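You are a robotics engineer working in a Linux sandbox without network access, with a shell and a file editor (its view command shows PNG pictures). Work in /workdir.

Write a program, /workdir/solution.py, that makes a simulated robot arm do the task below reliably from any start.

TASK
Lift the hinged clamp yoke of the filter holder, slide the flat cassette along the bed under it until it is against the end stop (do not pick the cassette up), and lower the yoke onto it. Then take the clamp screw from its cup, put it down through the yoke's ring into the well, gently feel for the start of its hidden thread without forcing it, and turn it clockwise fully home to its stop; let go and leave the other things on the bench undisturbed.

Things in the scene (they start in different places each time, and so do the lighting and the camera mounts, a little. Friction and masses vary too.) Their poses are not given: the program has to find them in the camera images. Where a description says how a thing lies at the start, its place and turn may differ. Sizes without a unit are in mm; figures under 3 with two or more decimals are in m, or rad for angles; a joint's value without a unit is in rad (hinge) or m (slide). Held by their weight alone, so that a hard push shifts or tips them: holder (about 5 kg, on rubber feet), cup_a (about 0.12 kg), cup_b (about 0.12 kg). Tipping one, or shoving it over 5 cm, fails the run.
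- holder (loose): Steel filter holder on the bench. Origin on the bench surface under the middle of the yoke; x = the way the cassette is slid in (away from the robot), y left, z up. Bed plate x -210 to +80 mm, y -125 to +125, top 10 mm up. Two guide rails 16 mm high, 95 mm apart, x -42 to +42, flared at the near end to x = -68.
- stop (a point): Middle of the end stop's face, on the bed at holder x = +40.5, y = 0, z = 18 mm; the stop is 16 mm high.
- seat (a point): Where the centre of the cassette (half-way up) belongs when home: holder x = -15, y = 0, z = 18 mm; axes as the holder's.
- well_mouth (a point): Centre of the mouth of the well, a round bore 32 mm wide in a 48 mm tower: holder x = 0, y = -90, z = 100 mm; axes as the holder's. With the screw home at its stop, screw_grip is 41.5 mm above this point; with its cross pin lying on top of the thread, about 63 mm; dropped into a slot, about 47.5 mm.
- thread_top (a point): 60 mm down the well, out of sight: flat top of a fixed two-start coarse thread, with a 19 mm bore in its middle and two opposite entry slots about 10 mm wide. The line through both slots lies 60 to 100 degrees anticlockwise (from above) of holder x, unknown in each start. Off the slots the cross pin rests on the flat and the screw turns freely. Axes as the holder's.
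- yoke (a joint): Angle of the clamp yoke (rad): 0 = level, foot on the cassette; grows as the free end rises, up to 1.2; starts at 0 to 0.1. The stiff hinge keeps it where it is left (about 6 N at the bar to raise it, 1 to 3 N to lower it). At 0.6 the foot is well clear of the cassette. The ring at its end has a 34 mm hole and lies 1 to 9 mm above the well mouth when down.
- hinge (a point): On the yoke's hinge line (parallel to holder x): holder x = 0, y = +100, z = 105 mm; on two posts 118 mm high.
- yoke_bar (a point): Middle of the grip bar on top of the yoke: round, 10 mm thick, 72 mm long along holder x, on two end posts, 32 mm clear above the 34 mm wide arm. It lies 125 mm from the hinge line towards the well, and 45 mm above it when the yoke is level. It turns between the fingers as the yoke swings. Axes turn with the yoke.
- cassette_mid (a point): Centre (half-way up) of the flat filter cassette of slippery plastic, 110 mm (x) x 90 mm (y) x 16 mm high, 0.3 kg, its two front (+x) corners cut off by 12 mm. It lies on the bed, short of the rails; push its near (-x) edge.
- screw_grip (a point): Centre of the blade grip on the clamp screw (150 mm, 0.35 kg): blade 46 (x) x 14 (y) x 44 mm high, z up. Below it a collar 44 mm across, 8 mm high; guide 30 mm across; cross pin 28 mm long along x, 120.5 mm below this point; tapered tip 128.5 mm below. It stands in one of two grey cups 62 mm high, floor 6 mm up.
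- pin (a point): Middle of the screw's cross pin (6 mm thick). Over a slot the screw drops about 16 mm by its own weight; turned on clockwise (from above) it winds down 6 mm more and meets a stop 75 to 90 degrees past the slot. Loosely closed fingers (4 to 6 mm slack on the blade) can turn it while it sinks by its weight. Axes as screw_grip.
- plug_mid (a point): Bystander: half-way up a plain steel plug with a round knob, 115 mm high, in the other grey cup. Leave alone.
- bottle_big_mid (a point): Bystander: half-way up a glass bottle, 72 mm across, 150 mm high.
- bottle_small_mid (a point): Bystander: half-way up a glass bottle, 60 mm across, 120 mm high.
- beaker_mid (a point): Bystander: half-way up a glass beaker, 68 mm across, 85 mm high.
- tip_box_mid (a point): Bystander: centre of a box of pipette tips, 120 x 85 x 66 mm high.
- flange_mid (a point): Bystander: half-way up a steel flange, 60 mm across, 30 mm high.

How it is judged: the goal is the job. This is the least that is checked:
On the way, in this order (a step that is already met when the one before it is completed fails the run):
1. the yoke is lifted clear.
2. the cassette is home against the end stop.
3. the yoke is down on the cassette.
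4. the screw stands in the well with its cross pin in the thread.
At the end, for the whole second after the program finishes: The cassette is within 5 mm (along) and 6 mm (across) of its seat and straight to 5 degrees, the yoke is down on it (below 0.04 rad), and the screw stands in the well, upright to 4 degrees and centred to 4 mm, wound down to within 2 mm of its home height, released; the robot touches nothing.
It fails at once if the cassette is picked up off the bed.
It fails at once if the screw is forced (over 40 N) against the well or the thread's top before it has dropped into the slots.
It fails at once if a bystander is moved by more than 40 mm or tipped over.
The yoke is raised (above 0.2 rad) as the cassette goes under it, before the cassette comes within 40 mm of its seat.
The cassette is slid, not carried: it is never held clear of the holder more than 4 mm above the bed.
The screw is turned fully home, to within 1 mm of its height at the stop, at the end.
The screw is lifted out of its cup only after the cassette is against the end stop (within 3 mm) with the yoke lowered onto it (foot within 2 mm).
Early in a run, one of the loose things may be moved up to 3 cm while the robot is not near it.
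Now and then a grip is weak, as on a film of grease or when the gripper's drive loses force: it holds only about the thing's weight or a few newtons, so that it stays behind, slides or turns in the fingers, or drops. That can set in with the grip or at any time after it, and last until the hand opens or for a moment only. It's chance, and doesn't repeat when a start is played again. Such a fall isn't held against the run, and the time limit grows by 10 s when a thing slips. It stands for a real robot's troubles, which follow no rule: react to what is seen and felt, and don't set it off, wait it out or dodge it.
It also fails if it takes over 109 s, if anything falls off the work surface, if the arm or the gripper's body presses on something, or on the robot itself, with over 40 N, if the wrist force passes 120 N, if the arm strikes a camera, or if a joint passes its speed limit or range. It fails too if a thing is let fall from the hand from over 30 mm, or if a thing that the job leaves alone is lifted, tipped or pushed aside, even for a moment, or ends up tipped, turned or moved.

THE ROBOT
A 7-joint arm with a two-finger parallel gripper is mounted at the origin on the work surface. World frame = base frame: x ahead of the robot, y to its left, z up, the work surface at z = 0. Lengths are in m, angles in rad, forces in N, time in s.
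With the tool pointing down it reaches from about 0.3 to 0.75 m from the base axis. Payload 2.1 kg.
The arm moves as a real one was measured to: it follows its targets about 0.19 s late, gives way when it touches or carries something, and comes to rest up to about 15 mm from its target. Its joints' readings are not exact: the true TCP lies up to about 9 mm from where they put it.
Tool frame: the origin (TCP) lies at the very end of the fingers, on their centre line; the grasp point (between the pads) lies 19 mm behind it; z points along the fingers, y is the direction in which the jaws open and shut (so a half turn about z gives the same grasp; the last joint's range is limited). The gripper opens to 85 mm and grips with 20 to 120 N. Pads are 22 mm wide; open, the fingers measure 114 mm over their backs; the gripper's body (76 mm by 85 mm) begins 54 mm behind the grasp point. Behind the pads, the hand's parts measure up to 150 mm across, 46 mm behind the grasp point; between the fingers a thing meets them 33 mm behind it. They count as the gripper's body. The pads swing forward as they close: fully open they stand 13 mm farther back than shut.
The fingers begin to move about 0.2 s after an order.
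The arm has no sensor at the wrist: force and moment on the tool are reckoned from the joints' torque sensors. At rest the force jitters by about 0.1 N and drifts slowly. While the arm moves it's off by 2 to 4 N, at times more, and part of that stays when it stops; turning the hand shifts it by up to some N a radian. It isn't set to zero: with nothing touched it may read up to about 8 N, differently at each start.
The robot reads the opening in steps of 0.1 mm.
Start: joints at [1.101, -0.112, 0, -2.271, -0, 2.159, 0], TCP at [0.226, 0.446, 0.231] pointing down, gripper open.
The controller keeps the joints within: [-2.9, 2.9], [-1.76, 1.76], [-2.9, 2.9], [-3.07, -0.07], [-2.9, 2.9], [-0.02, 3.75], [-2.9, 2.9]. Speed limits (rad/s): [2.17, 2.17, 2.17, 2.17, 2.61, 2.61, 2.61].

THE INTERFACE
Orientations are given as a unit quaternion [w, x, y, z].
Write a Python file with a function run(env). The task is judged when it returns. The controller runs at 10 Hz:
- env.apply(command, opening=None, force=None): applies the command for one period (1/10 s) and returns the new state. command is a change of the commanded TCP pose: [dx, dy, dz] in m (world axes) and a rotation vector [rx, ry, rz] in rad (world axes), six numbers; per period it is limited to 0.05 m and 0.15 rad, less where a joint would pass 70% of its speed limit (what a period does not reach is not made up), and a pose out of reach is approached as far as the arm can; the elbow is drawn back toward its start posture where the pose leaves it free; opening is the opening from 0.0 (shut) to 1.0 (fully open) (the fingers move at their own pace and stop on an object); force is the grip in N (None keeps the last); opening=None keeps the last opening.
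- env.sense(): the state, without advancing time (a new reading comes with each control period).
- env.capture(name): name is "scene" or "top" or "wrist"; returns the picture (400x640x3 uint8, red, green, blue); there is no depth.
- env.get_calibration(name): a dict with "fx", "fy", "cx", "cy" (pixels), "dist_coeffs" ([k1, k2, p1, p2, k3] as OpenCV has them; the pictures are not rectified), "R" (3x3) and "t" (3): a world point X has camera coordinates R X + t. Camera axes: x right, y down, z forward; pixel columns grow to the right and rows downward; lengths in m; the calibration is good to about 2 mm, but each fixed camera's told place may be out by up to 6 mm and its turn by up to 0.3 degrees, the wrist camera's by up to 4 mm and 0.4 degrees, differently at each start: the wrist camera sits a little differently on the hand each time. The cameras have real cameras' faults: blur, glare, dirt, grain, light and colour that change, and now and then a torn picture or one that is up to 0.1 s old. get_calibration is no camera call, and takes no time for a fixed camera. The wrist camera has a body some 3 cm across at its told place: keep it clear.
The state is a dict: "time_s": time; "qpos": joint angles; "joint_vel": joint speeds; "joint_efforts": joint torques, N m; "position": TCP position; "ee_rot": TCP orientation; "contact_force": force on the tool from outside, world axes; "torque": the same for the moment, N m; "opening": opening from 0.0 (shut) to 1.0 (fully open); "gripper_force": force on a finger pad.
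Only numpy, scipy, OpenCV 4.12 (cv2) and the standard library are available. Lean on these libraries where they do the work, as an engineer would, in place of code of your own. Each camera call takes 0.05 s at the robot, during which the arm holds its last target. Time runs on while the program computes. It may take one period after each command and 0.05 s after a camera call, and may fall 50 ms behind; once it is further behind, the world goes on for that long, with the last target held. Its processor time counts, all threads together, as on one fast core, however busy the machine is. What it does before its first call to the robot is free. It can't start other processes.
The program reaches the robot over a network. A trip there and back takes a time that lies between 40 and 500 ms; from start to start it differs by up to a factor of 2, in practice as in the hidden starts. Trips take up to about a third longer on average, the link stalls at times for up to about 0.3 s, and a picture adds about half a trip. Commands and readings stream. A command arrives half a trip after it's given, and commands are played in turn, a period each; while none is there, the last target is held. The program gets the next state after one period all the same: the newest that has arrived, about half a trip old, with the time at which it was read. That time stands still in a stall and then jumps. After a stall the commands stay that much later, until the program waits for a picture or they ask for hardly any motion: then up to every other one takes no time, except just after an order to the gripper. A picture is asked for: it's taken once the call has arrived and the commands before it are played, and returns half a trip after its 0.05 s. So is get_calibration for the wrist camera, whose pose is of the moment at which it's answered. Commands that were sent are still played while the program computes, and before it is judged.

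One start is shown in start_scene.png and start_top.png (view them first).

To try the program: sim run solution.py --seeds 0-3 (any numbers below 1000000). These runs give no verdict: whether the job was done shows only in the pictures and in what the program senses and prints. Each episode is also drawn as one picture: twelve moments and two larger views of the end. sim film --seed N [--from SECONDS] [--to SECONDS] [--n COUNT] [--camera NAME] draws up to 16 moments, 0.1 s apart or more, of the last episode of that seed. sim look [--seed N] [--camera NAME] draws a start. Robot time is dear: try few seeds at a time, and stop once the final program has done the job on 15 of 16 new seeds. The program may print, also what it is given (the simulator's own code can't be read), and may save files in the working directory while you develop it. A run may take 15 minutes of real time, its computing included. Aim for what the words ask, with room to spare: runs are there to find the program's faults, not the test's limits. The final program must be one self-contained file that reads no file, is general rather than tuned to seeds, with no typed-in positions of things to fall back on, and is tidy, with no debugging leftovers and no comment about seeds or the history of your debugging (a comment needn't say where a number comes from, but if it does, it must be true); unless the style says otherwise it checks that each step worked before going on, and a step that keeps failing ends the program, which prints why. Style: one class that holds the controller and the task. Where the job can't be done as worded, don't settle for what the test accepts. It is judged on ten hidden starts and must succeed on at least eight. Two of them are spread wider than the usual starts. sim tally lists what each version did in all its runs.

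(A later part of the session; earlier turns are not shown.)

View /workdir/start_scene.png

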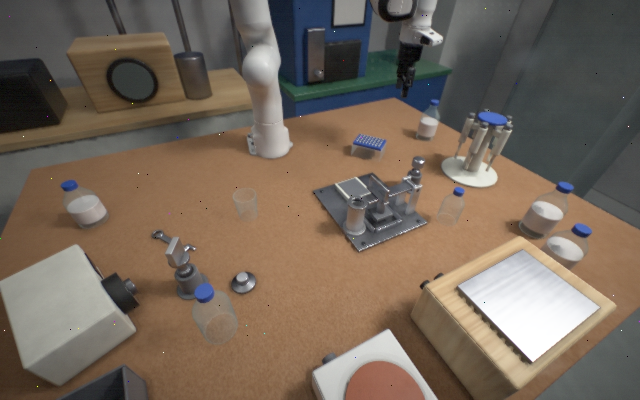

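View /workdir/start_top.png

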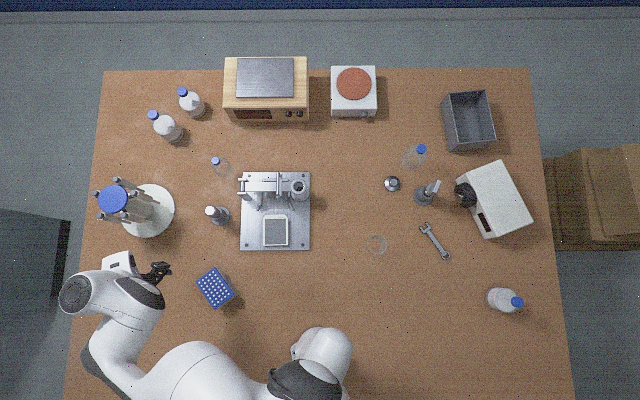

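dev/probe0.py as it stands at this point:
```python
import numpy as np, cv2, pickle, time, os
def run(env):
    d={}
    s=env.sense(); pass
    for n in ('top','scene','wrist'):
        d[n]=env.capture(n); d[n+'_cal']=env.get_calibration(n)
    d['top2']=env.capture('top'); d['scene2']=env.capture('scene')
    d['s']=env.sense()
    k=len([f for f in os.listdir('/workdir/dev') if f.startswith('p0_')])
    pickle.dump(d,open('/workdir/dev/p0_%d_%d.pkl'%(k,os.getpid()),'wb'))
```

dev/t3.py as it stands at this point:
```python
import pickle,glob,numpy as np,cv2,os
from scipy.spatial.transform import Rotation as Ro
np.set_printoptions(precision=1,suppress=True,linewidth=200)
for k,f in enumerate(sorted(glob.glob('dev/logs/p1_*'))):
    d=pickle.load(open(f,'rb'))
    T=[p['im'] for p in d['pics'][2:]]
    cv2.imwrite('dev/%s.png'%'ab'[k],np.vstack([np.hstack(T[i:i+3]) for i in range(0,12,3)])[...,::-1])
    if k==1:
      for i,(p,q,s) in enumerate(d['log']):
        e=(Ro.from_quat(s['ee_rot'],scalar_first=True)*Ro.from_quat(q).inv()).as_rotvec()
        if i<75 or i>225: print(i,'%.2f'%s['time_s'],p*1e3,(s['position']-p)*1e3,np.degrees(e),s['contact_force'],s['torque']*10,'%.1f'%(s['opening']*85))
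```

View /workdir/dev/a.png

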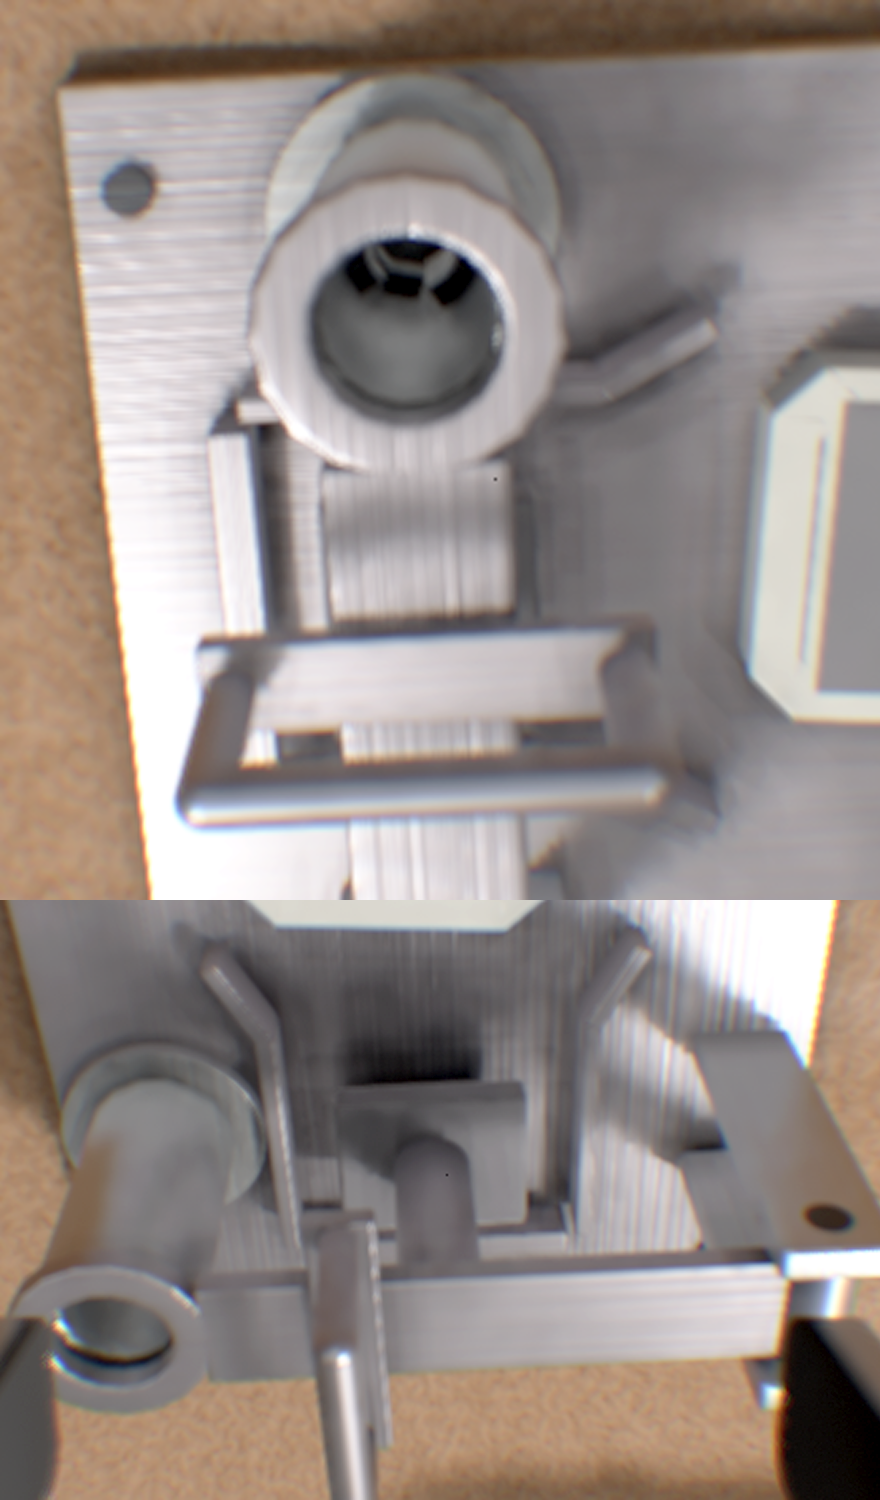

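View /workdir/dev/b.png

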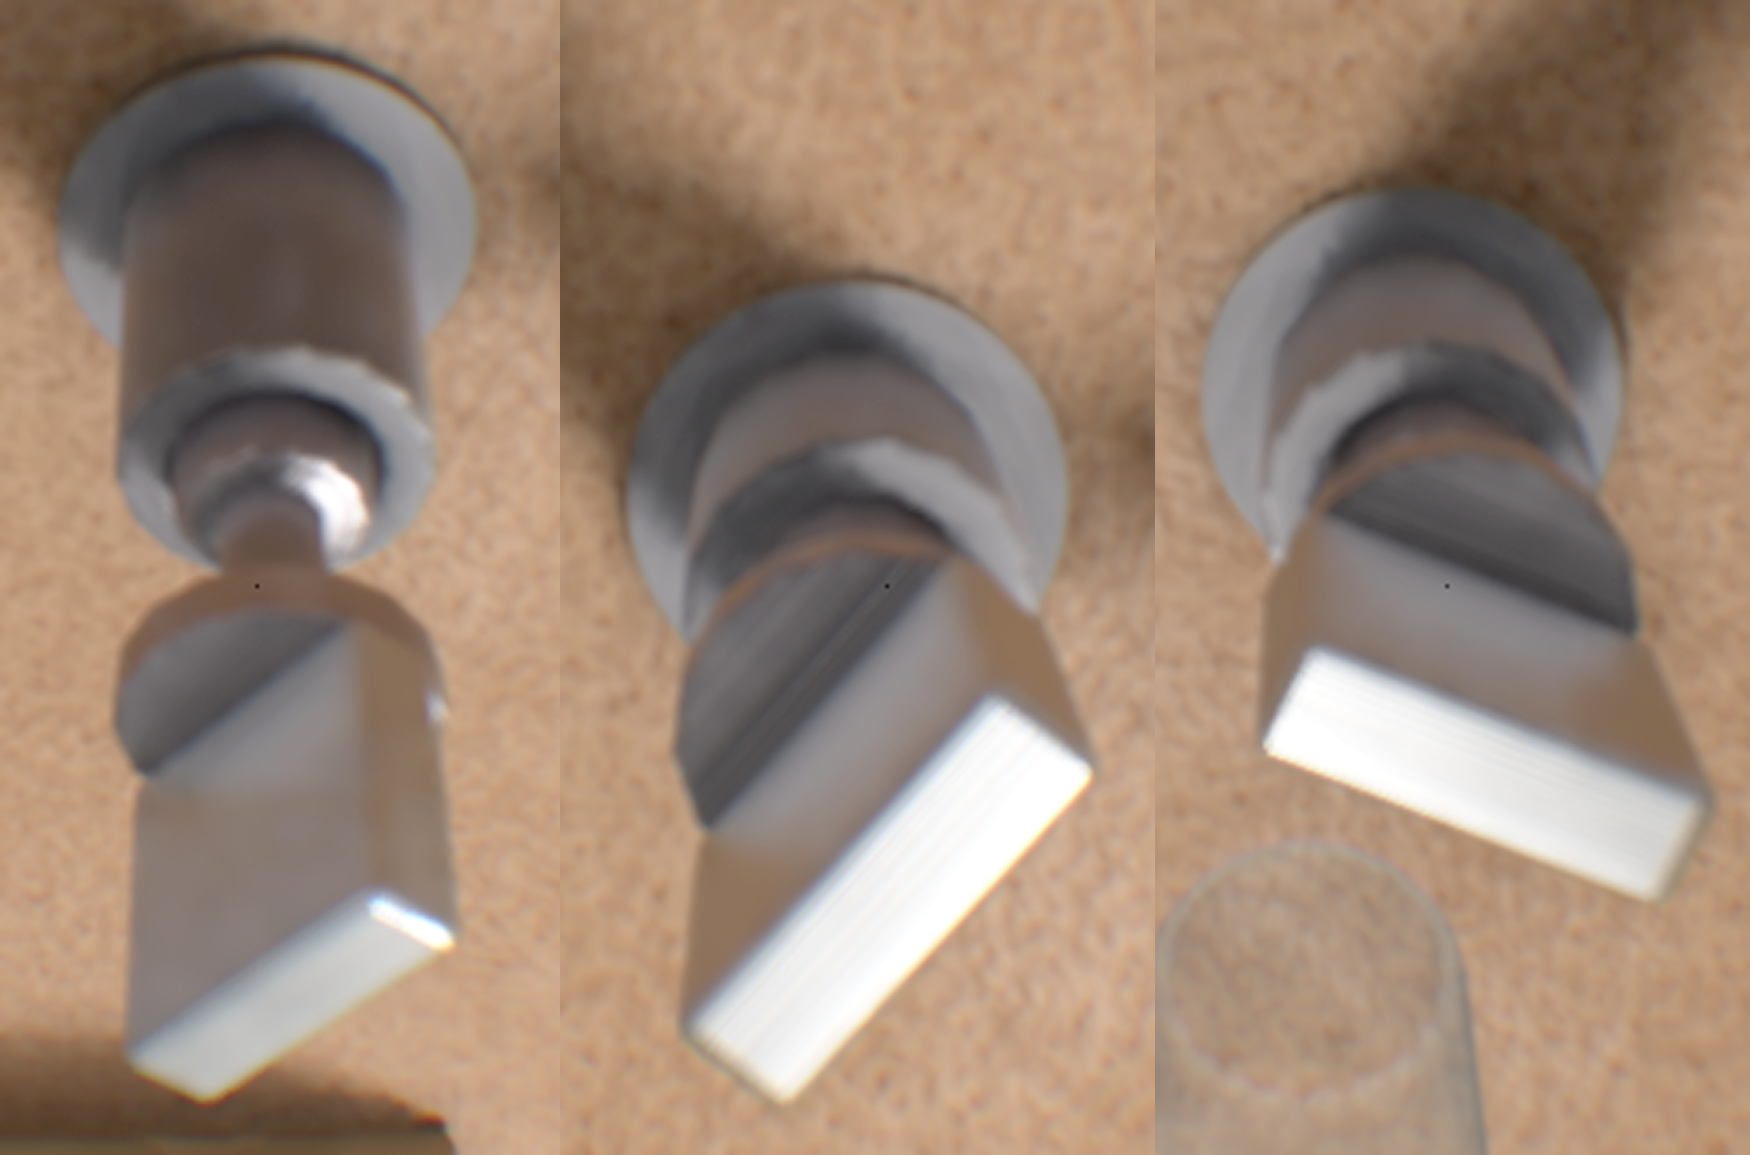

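```bash
cd /workdir; cat > dev/engine.py <<'E'
from types import SimpleNamespace as Record

import cv2
import numpy as np
from scipy.spatial.transform import Rotation

MM = 0.001
DEG = np.pi / 180


# ---------------------------------------------------------------- geometry

def pose(xyz=(0, 0, 0), rotvec=(0, 0, 0)):
    """4x4 transform from a translation and a rotation vector."""
    T = np.eye(4)
    T[:3, :3] = cv2.Rodrigues(np.array(rotvec, float))[0]
    T[:3, 3] = xyz
    return T


def shift(x=0.0, y=0.0, z=0.0):
    return pose((x, y, z))


def turn(x=0.0, y=0.0, z=0.0):
    return pose(rotvec=(x, y, z))


def inverse(T):
    return np.linalg.inv(T)


def carry(T, points):
    return np.asarray(points) @ T[:3, :3].T + T[:3, 3]


def rotvec_of(T):
    return Rotation.from_matrix(T[:3, :3]).as_rotvec()


def heading(T):
    return np.arctan2(T[1, 0], T[0, 0])


def difference(A, B):
    """Translation and rotation vector, in world axes, that take pose B to pose A."""
    return np.r_[A[:3, 3] - B[:3, 3], rotvec_of(A @ inverse(B))]


def displaced(T, d):
    """Pose T moved by a translation and a rotation vector in world axes."""
    out = turn(*d[3:]) @ T
    out[:3, 3] = T[:3, 3] + d[:3]
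    return out


# ------------------------------------------------ shapes (arguments in mm)

def box(x, y, z):
    lo, hi = np.array([x, y, z]).T * MM
    return Record(round=False, frame=pose((lo + hi) / 2), half=(hi - lo) / 2)


def rod(a, b, radius):
    a, b = np.array(a) * MM, np.array(b) * MM
    frame = pose((a + b) / 2, Rotation.align_vectors([b - a], [[0, 0, 1]])[0].as_rotvec())
    return Record(round=True, frame=frame, half=np.array([radius * MM, radius * MM, np.linalg.norm(b - a) / 2]))


def line(*corners, step=4.0):
    """Points and tangents along a polyline."""
    rows = []
    for a, b in zip(np.array(corners[:-1], float), np.array(corners[1:], float)):
        length = np.linalg.norm(b - a)
        n = max(1, round(length / step))
        rows += [np.r_[(a + (b - a) * (i + 0.5) / n) * MM, (b - a) / length] for i in range(n)]
    return np.array(rows)


def rectangle(x, y, z, step=4.0):
    return line(*[(x[i], y[j], z) for i, j in ((0, 0), (1, 0), (1, 1), (0, 1), (0, 0))], step=step)


def circle(x, y, z, radius, step=3.0):
    a = np.linspace(0, 2 * np.pi, round(2 * np.pi * radius / step), endpoint=False)
    c, s = np.cos(a), np.sin(a)
    return np.c_[(x + radius * c) * MM, (y + radius * s) * MM, 0 * a + z * MM, -s, c, 0 * a]


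def part(solids, edges=(), outlined=()):
    """A rigid thing: solids that hide, sharp edges that show, and rods whose outline shows."""
    return Record(solids=[*solids, *outlined], edges=np.vstack([np.zeros((0, 6)), *edges]), outlined=outlined)


# ------------------------------------------------------ edge-based fitting

def project(lens, points):
    """Pixels of points given in camera axes."""
    xy = points[..., :2] / points[..., 2:]
    xy = xy * (1 + lens["dist_coeffs"][0] * (xy ** 2).sum(-1, keepdims=True))
    return xy * (lens["fx"], lens["fy"]) + (lens["cx"], lens["cy"])


def make_view(picture, lens, camera):
    """A picture with its camera's pose and its brightness and colour gradients."""
    rgb = cv2.GaussianBlur(cv2.medianBlur(picture, 3).astype(np.float32), (0, 0), 0.8)
    red, green, blue = cv2.split(rgb)
    chroma = cv2.GaussianBlur((red - blue) / (red + green + blue + 30), (0, 0), 0.8)
    channels = cv2.merge([np.log(green + 40), 2.5 * chroma])
    gradient = np.dstack([cv2.Sobel(channels, -1, *d, scale=1 / 8) for d in ((1, 0), (0, 1))])
    return Record(picture=picture, lens=lens, camera=camera, chroma=chroma, gradient=gradient)


def outline(solid, eye):
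    """The two lines along which a rod's side is seen edge-on from eye."""
    e = carry(inverse(solid.frame), eye)
    radius, _, half = solid.half
    spread = np.arccos(min(1.0, radius / np.hypot(e[0], e[1])))
    a, z = (g.ravel() for g in np.meshgrid(np.arctan2(e[1], e[0]) + np.array([-spread, spread]),
                                           np.arange(-half + 2 * MM, half, 4 * MM)))
    points = carry(solid.frame, np.c_[radius * np.cos(a), radius * np.sin(a), z])
    return np.c_[points, np.tile(solid.frame[:3, 2], (len(a), 1))]


def hidden(points, placed):
    """Which points (camera axes) lie behind one of the placed solids."""
    to_solid = inverse(np.array([T @ s.frame for s, T in placed]))
    half = np.array([s.half for s, _ in placed])[:, None] - 0.6 * MM
    is_round = np.array([s.round for s, _ in placed])[:, None]
    eye = to_solid[:, None, :3, 3]
    ray = points @ to_solid[:, :3, :3].transpose(0, 2, 1) + 1e-12
    t0, t1 = (-half - eye) / ray, (half - eye) / ray
    enter, leave = np.minimum(t0, t1).max(2), np.maximum(t0, t1).min(2)
    a = (ray[..., :2] ** 2).sum(2)
    b = (ray[..., :2] * eye[..., :2]).sum(2)
    root = np.sqrt(np.maximum(b * b - a * ((eye[..., :2] ** 2).sum(2) - half[..., 0] ** 2), 0))
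    enter = np.where(is_round, np.maximum(enter, (-b - root) / a), enter)
    leave = np.where(is_round, np.minimum(leave, (-b + root) / a), leave)
    return ((enter < leave) & (enter < 1) & (leave > 0)).any(0)


def visible_edges(view, scene, x, margin=-4):
    """Pixels, normals, d(pixel)/dx and part numbers of the edges of scene(x) that the view can see."""
    to_camera = inverse(view.camera)
    parts, poses = zip(*[(p, to_camera @ T) for p, T in scene(x)])
    edges = [np.vstack([p.edges] + [outline(s, inverse(T)[:3, 3]) for s in p.outlined])
             for p, T in zip(parts, poses)]

    def in_camera(transforms, along=0.0):
        return np.vstack([carry(T, e[:, :3] + along * e[:, 3:]) for e, T in zip(edges, transforms)])

    points = in_camera(poses)
    pixels = project(view.lens, points)
    tangents = project(view.lens, in_camera(poses, MM)) - pixels
    normals = tangents[:, ::-1] * (1, -1) / np.linalg.norm(tangents, axis=1, keepdims=True)
    slopes = np.stack([(project(view.lens, in_camera([to_camera @ T for _, T in scene(x + dx)])) - pixels) / 1e-5
                       for dx in 1e-5 * np.eye(len(x))], -1)
    size = view.picture.shape[1::-1]
    seen = (points[:, 2] > 0.05) & (pixels > -margin).all(1) & (pixels < np.add(size, margin - 1)).all(1)
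    seen[seen] = ~hidden(points[seen], [(s, T) for p, T in zip(parts, poses) for s in p.solids])
    owners = np.repeat(np.arange(len(parts)), [len(e) for e in edges])
    return Record(pixels=pixels[seen], normals=normals[seen], slopes=slopes[seen], owners=owners[seen])


def edge_strength(view, pixels, normals, reach):
    """Contrast across each edge at offsets -reach..reach pixels along its normal."""
    offsets = np.arange(-reach, reach + 1)[None, :, None] * normals[:, None]
    g = 0
    for along in (-3, -1, 1, 3):
        at = (pixels[:, None] + offsets + along * normals[:, None, ::-1] * (1, -1)).astype(np.float32)
        g = g + cv2.remap(view.gradient, at, None, cv2.INTER_LINEAR) / 4
    return np.linalg.norm(g[..., :2] * normals[:, None, :1] + g[..., 2:] * normals[:, None, 1:], axis=2)


def saturate(strength):
    return strength ** 2 / (strength ** 2 + 0.025 ** 2)


def search(view, scene, x, spans):
    """Best x on a grid; spans maps a parameter's index to the offsets to try. Returns x and its score."""
    e = visible_edges(view, scene, x)
    if len(e.pixels) < 10:
        return x, 0.0
    keep = slice(None, None, 1 + len(e.pixels) // 300)
    grid = np.stack([g.ravel() for g in np.meshgrid(*spans.values())], 1)
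    moves = np.einsum("ni,nij->nj", e.normals[keep], e.slopes[keep])[:, list(spans)] @ grid.T
    ...


def refine(views, scene, x, spread, blurs=(5.0, 2.5, 1.2)):
    """Fit scene(x) to the edges in the views; spread is how far each parameter may plausibly be off.

    Every model point is drawn to the nearby contrast peaks along its normal, weighted by a
    Gaussian that narrows from pass to pass. Returns x and the share of each part's edges found.
    """
    x, start = np.array(x, float), np.array(x, float)
    prior = np.diag(np.asarray(spread, float) ** -2)
    for blur in blurs:
        reach = int(3 * blur) + 3
        found = [(v, e) for v in views for e in [visible_edges(v, scene, x)] if len(e.pixels)]
        if not found:
            return start, np.zeros(len(scene(x)))
        strength = np.vstack([edge_strength(v, e.pixels, e.normals, reach) for v, e in found])
        J = np.vstack([np.einsum("ni,nij->nj", e.normals, e.slopes) for _, e in found])
        left, mid, right = strength[:, :-2], strength[:, 1:-1], strength[:, 2:]
        peak = saturate(mid) * (mid > left) * (mid >= right)
        where = np.arange(1 - reach, reach) + np.clip((right - left) / (4 * mid - 2 * left - 2 * right + 1e-9), -1, 1)
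        dx = np.zeros(len(x))
        for _ in range(8):
            w = peak * np.exp(-0.5 * ((where - (J @ dx)[:, None]) / blur) ** 2)
            w = w / (w.sum(1, keepdims=True) + 0.3) / (4 * blur ** 2)
            dx = np.linalg.solve(J.T @ (w.sum(1)[:, None] * J) + prior, J.T @ (w * where).sum(1) + prior @ (start - x))
        x += dx
    hit = (peak * (abs(where - (J @ dx)[:, None]) < 1.5)).max(1)
    owners = np.concatenate([e.owners for _, e in found])
    count = len(scene(x))
    return x, np.bincount(owners, hit, count) / (np.bincount(owners, minlength=count) + 5)
E
python3 - <<'E'
import re
s=open('/workdir/dev/engine.py').read()
s=s.replace("""    ...

""","""    reach = int(abs(moves).max()) + 2
    profile = saturate(edge_strength(view, e.pixels[keep], e.normals[keep], reach)).astype(np.float32)
    profile = cv2.blur(cv2.dilate(profile, np.ones((1, 3))), (3, 1)) - 0.7 * cv2.blur(profile, (21, 1))
    scores = np.take_along_axis(profile, np.rint(moves).astype(int) + reach, 1).mean(0)
    best = np.array(x, float)
    best[list(spans)] += grid[scores.argmax()]
    return best, scores.max()

""")
open('/workdir/dev/engine.py','w').write(s)
E
cat > dev/models.py <<'E'
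from engine import *
HOLDER = part(
    [box((-210, 80), (-125, 125), (2, 10)), rod((0, -90, 10), (0, -90, 16), 33),
     box((20, 28), (86, 114), (10, 118)), box((-28, -20), (86, 114), (10, 118)),
     box((-42, 42), (47.5, 53.5), (10, 26)), box((-42, 42), (-53.5, -47.5), (10, 26)), box((40.5, 48), (-47, 47), (10, 26))],
    [rectangle((-210, 80), (-125, 125), 10, 5), circle(0, -90, 16, 33),
     *[circle(x, y, 11, 6) for x in (-192, 62) for y in (-107, 107)],
     rectangle((20, 28), (86, 114), 118), rectangle((-28, -20), (86, 114), 118),
     line((-68,64,26),(-42,47.5,26),(42,47.5,26)),line((-68,-64,26),(-42,-47.5,26),(42,-47.5,26))],
    [rod((0, -90, 16), (0, -90, 100), 24)])
YOKE = part(
    [box((-17, 17), (-165, -8), (-4, 4)), rod((0, -190, -4), (0, -190, 4), 27), box((-41, 41), (-133, -117), (4, 8)),
     box((-30, 30), (-130, -70), (-79, -71)), rod((0, -100, -71), (0, -100, -4), 10),
     rod((-36, -125, 8), (-36, -125, 45), 5), rod((36, -125, 8), (36, -125, 45), 5)],
    [circle(0, -190, 4, 27), circle(0, -190, 4, 17, 2), line((-17, -10, 4), (-17, -165, 4)), line((17, -10, 4), (17, -165, 4)),
     rectangle((-41, 41), (-133, -117), 8), rectangle((-30, 30), (-130, -70), -71)],
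    [rod((-36, -125, 45), (36, -125, 45), 5)])
CASSETTE = part([box((-55, 43), (-45, 45), (-8, 8)), box((43, 55), (-33, 33), (-8, 8))],
    [line(*[(x, y, 8) for x, y in ((-55, -45), (43, -45), (55, -33), (55, 33), (43, 45), (-55, 45), (-55, -45))]),
     rectangle((-49, 37), (-38, 38), 8)])
def hand(gap, back):
    g=gap/2; t=-back
    return part([s for k in (1,-1) for s in (box((-12,12),sorted((k*(g-1),k*(g+9))),(t-40,t+1)),box((-15,15),sorted((k*g,k*(g+18))),(t-70,t-9)),box((-22,22),sorted((k*g,k*(g+40))),(t-70,t-32)))])
E
cat > dev/util.py <<'E'
import sys;sys.path.insert(0,'/workdir/dev')
from engine import *
import pickle,glob,time
np.set_printoptions(precision=2,suppress=True,linewidth=200)
def campose(c):
    T=np.eye(4);T[:3,:3]=c['R'];T[:3,3]=c['t'];return inverse(T)
def toolpose(s): return pose(s['position'],Rotation.from_quat(s['ee_rot'],scalar_first=True).as_rotvec())
def draw(view,scene,x,f=2,gam=.8):
    im=cv2.resize((255*(view.picture[...,::-1]/255.)**gam).astype(np.uint8),None,fx=f,fy=f,interpolation=cv2.INTER_CUBIC)
    e=visible_edges(view,scene,x)
    for p,o in zip(e.pixels,e.owners):
        cv2.circle(im,tuple(np.rint(((p+.5)*f-.5)*16).astype(int)),16 if f>1.2 else 10,[(0,0,255),(0,200,0),(255,0,0),(255,0,255),(0,255,255)][o%5],-1,cv2.LINE_AA,4)
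    return im
def tile(T,n):
    T=list(T)
    while len(T)%n:T.append(T[0]*0)
    return np.vstack([np.hstack(T[i:i+n]) for i in range(0,len(T),n)])
E
cat > dev/t5.py <<'E'
from util import *
from models import *
for k,f in enumerate(sorted(glob.glob('dev/logs/p1_*'))):
    d=pickle.load(open(f,'rb'));P={p['tag']:p for p in d['pics']}
    H=pose((*d['h'][:2],0),(0,0,d['h'][2]));c=np.array([-.14,0,0]);a=.05;T=[]
    for tag in ['h0','h1','h2','h3','h4']:
        p=P[tag];t=time.time();v=make_view(p['im'],p['cal'],campose(p['cal']));tool=toolpose(p['s'])
        def scene(x):
            h=H@pose(x[:3],x[3:6])
            return [(HOLDER,h),(YOKE,h@pose((0,.1,.105),(-x[6],0,0))),(CASSETTE,h@pose((x[7],x[8],.018),(0,0,x[9]))),(HD,tool)]
        HD=hand(85,13)
        x=np.r_[np.zeros(6),a,c]
        r=np.arange(-.02,.0201,.001)
        x,s=search(v,scene,x,{0:r,1:r,5:np.arange(-.04,.041,.01)})
        if tag=='h0':
            x,s2=search(v,lambda x:scene(x)[2:],x,{7:r,8:r,9:np.arange(-.12,.121,.02)})
        x,q=refine([v],scene,x,[.01,.01,.005,.01,.01,.02,.05,.005,.005,.05],(4,3,2,1.2))
        print(tag,x[:3]*1e3,x[3:6]/DEG,x[6]*100,x[7:9]*1e3,x[9]/DEG,q,s,time.time()-t)
        T.append(draw(v,scene,x))
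        a=x[6];c=x[7:]
    cv2.imwrite('dev/%s.png'%'ab'[k],tile([T[0],T[1],T[2],T[4]],2))
    cv2.imwrite('dev/c.png',T[3])
E
python3 dev/t5.py
```

View /workdir/dev/b.png

```text
h0 [11.63 -7.85  3.95] [-1.02 -0.85  0.39] 8.781794050089115 [-128.67    4.21] 4.809803831226879 [0.61 0.59 0.5  0.  ] 0.3028925 0.14766573905944824
h1 [ 8.91 -6.77  2.25] [-0.99 -1.12  0.75] 9.441404415576745 [-128.83    3.55] 4.980270613420352 [0.5  0.57 0.65 0.  ] 0.3690029 0.07687640190124512
h2 [ 3.32 -7.94  3.52] [-0.61 -1.2   0.73] 8.570288226579455 [-128.44    3.1 ] 4.938035538421805 [0.57 0.58 0.35 0.  ] 0.347173 0.07284069061279297
h3 [ 9.14 -0.33  3.42] [-0.3  -0.57  1.18] 8.570288226579455 [-131.84    4.37] 4.717210040944445 [0.71 0.   0.43 0.  ] 0.48482868 0.0485382080078125
h4 [ 9.06 -2.3   7.34] [-1.01 -0.98  0.5 ] 8.769325184090366 [-128.8     4.23] 5.355384472458598 [0.59 0.6  0.52 0.  ] 0.39686233 0.07034611701965332
h0 [10.32 -2.02  4.51] [-0.65 -0.71  2.4 ] 1.7112539119041572 [-132.78   -4.96] -4.650131163338959 [0.63 0.53 0.62 0.  ] 0.37251386 0.08923625946044922
h1 [ 8.37 -0.8   1.92] [-1.08 -0.67  2.17] 1.9726680572629038 [-132.45   -5.53] -4.316184744860368 [0.61 0.66 0.89 0.  ] 0.4393621 0.06889581680297852
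h2 [ 5.81 -3.46  0.99] [-0.9  -0.73  2.12] 2.26282514534543 [-132.67   -5.29] -4.2944834618195635 [0.66 0.67 0.81 0.  ] 0.4897103 0.06941986083984375
h3 [8.43 3.02 0.43] [0.49 0.46 2.57] 2.26282514534543 [-130.08   -4.09] -4.33070179779115 [0.68 0.   0.67 0.  ] 0.43531626 0.04599356651306152
h4 [8.37 3.44 7.25] [-0.6  -0.95  2.71] 1.4066872412274616 [-131.8    -5.05] -4.5989420047108736 [0.56 0.68 0.76 0.  ] 0.39676514 0.08787131309509277
```

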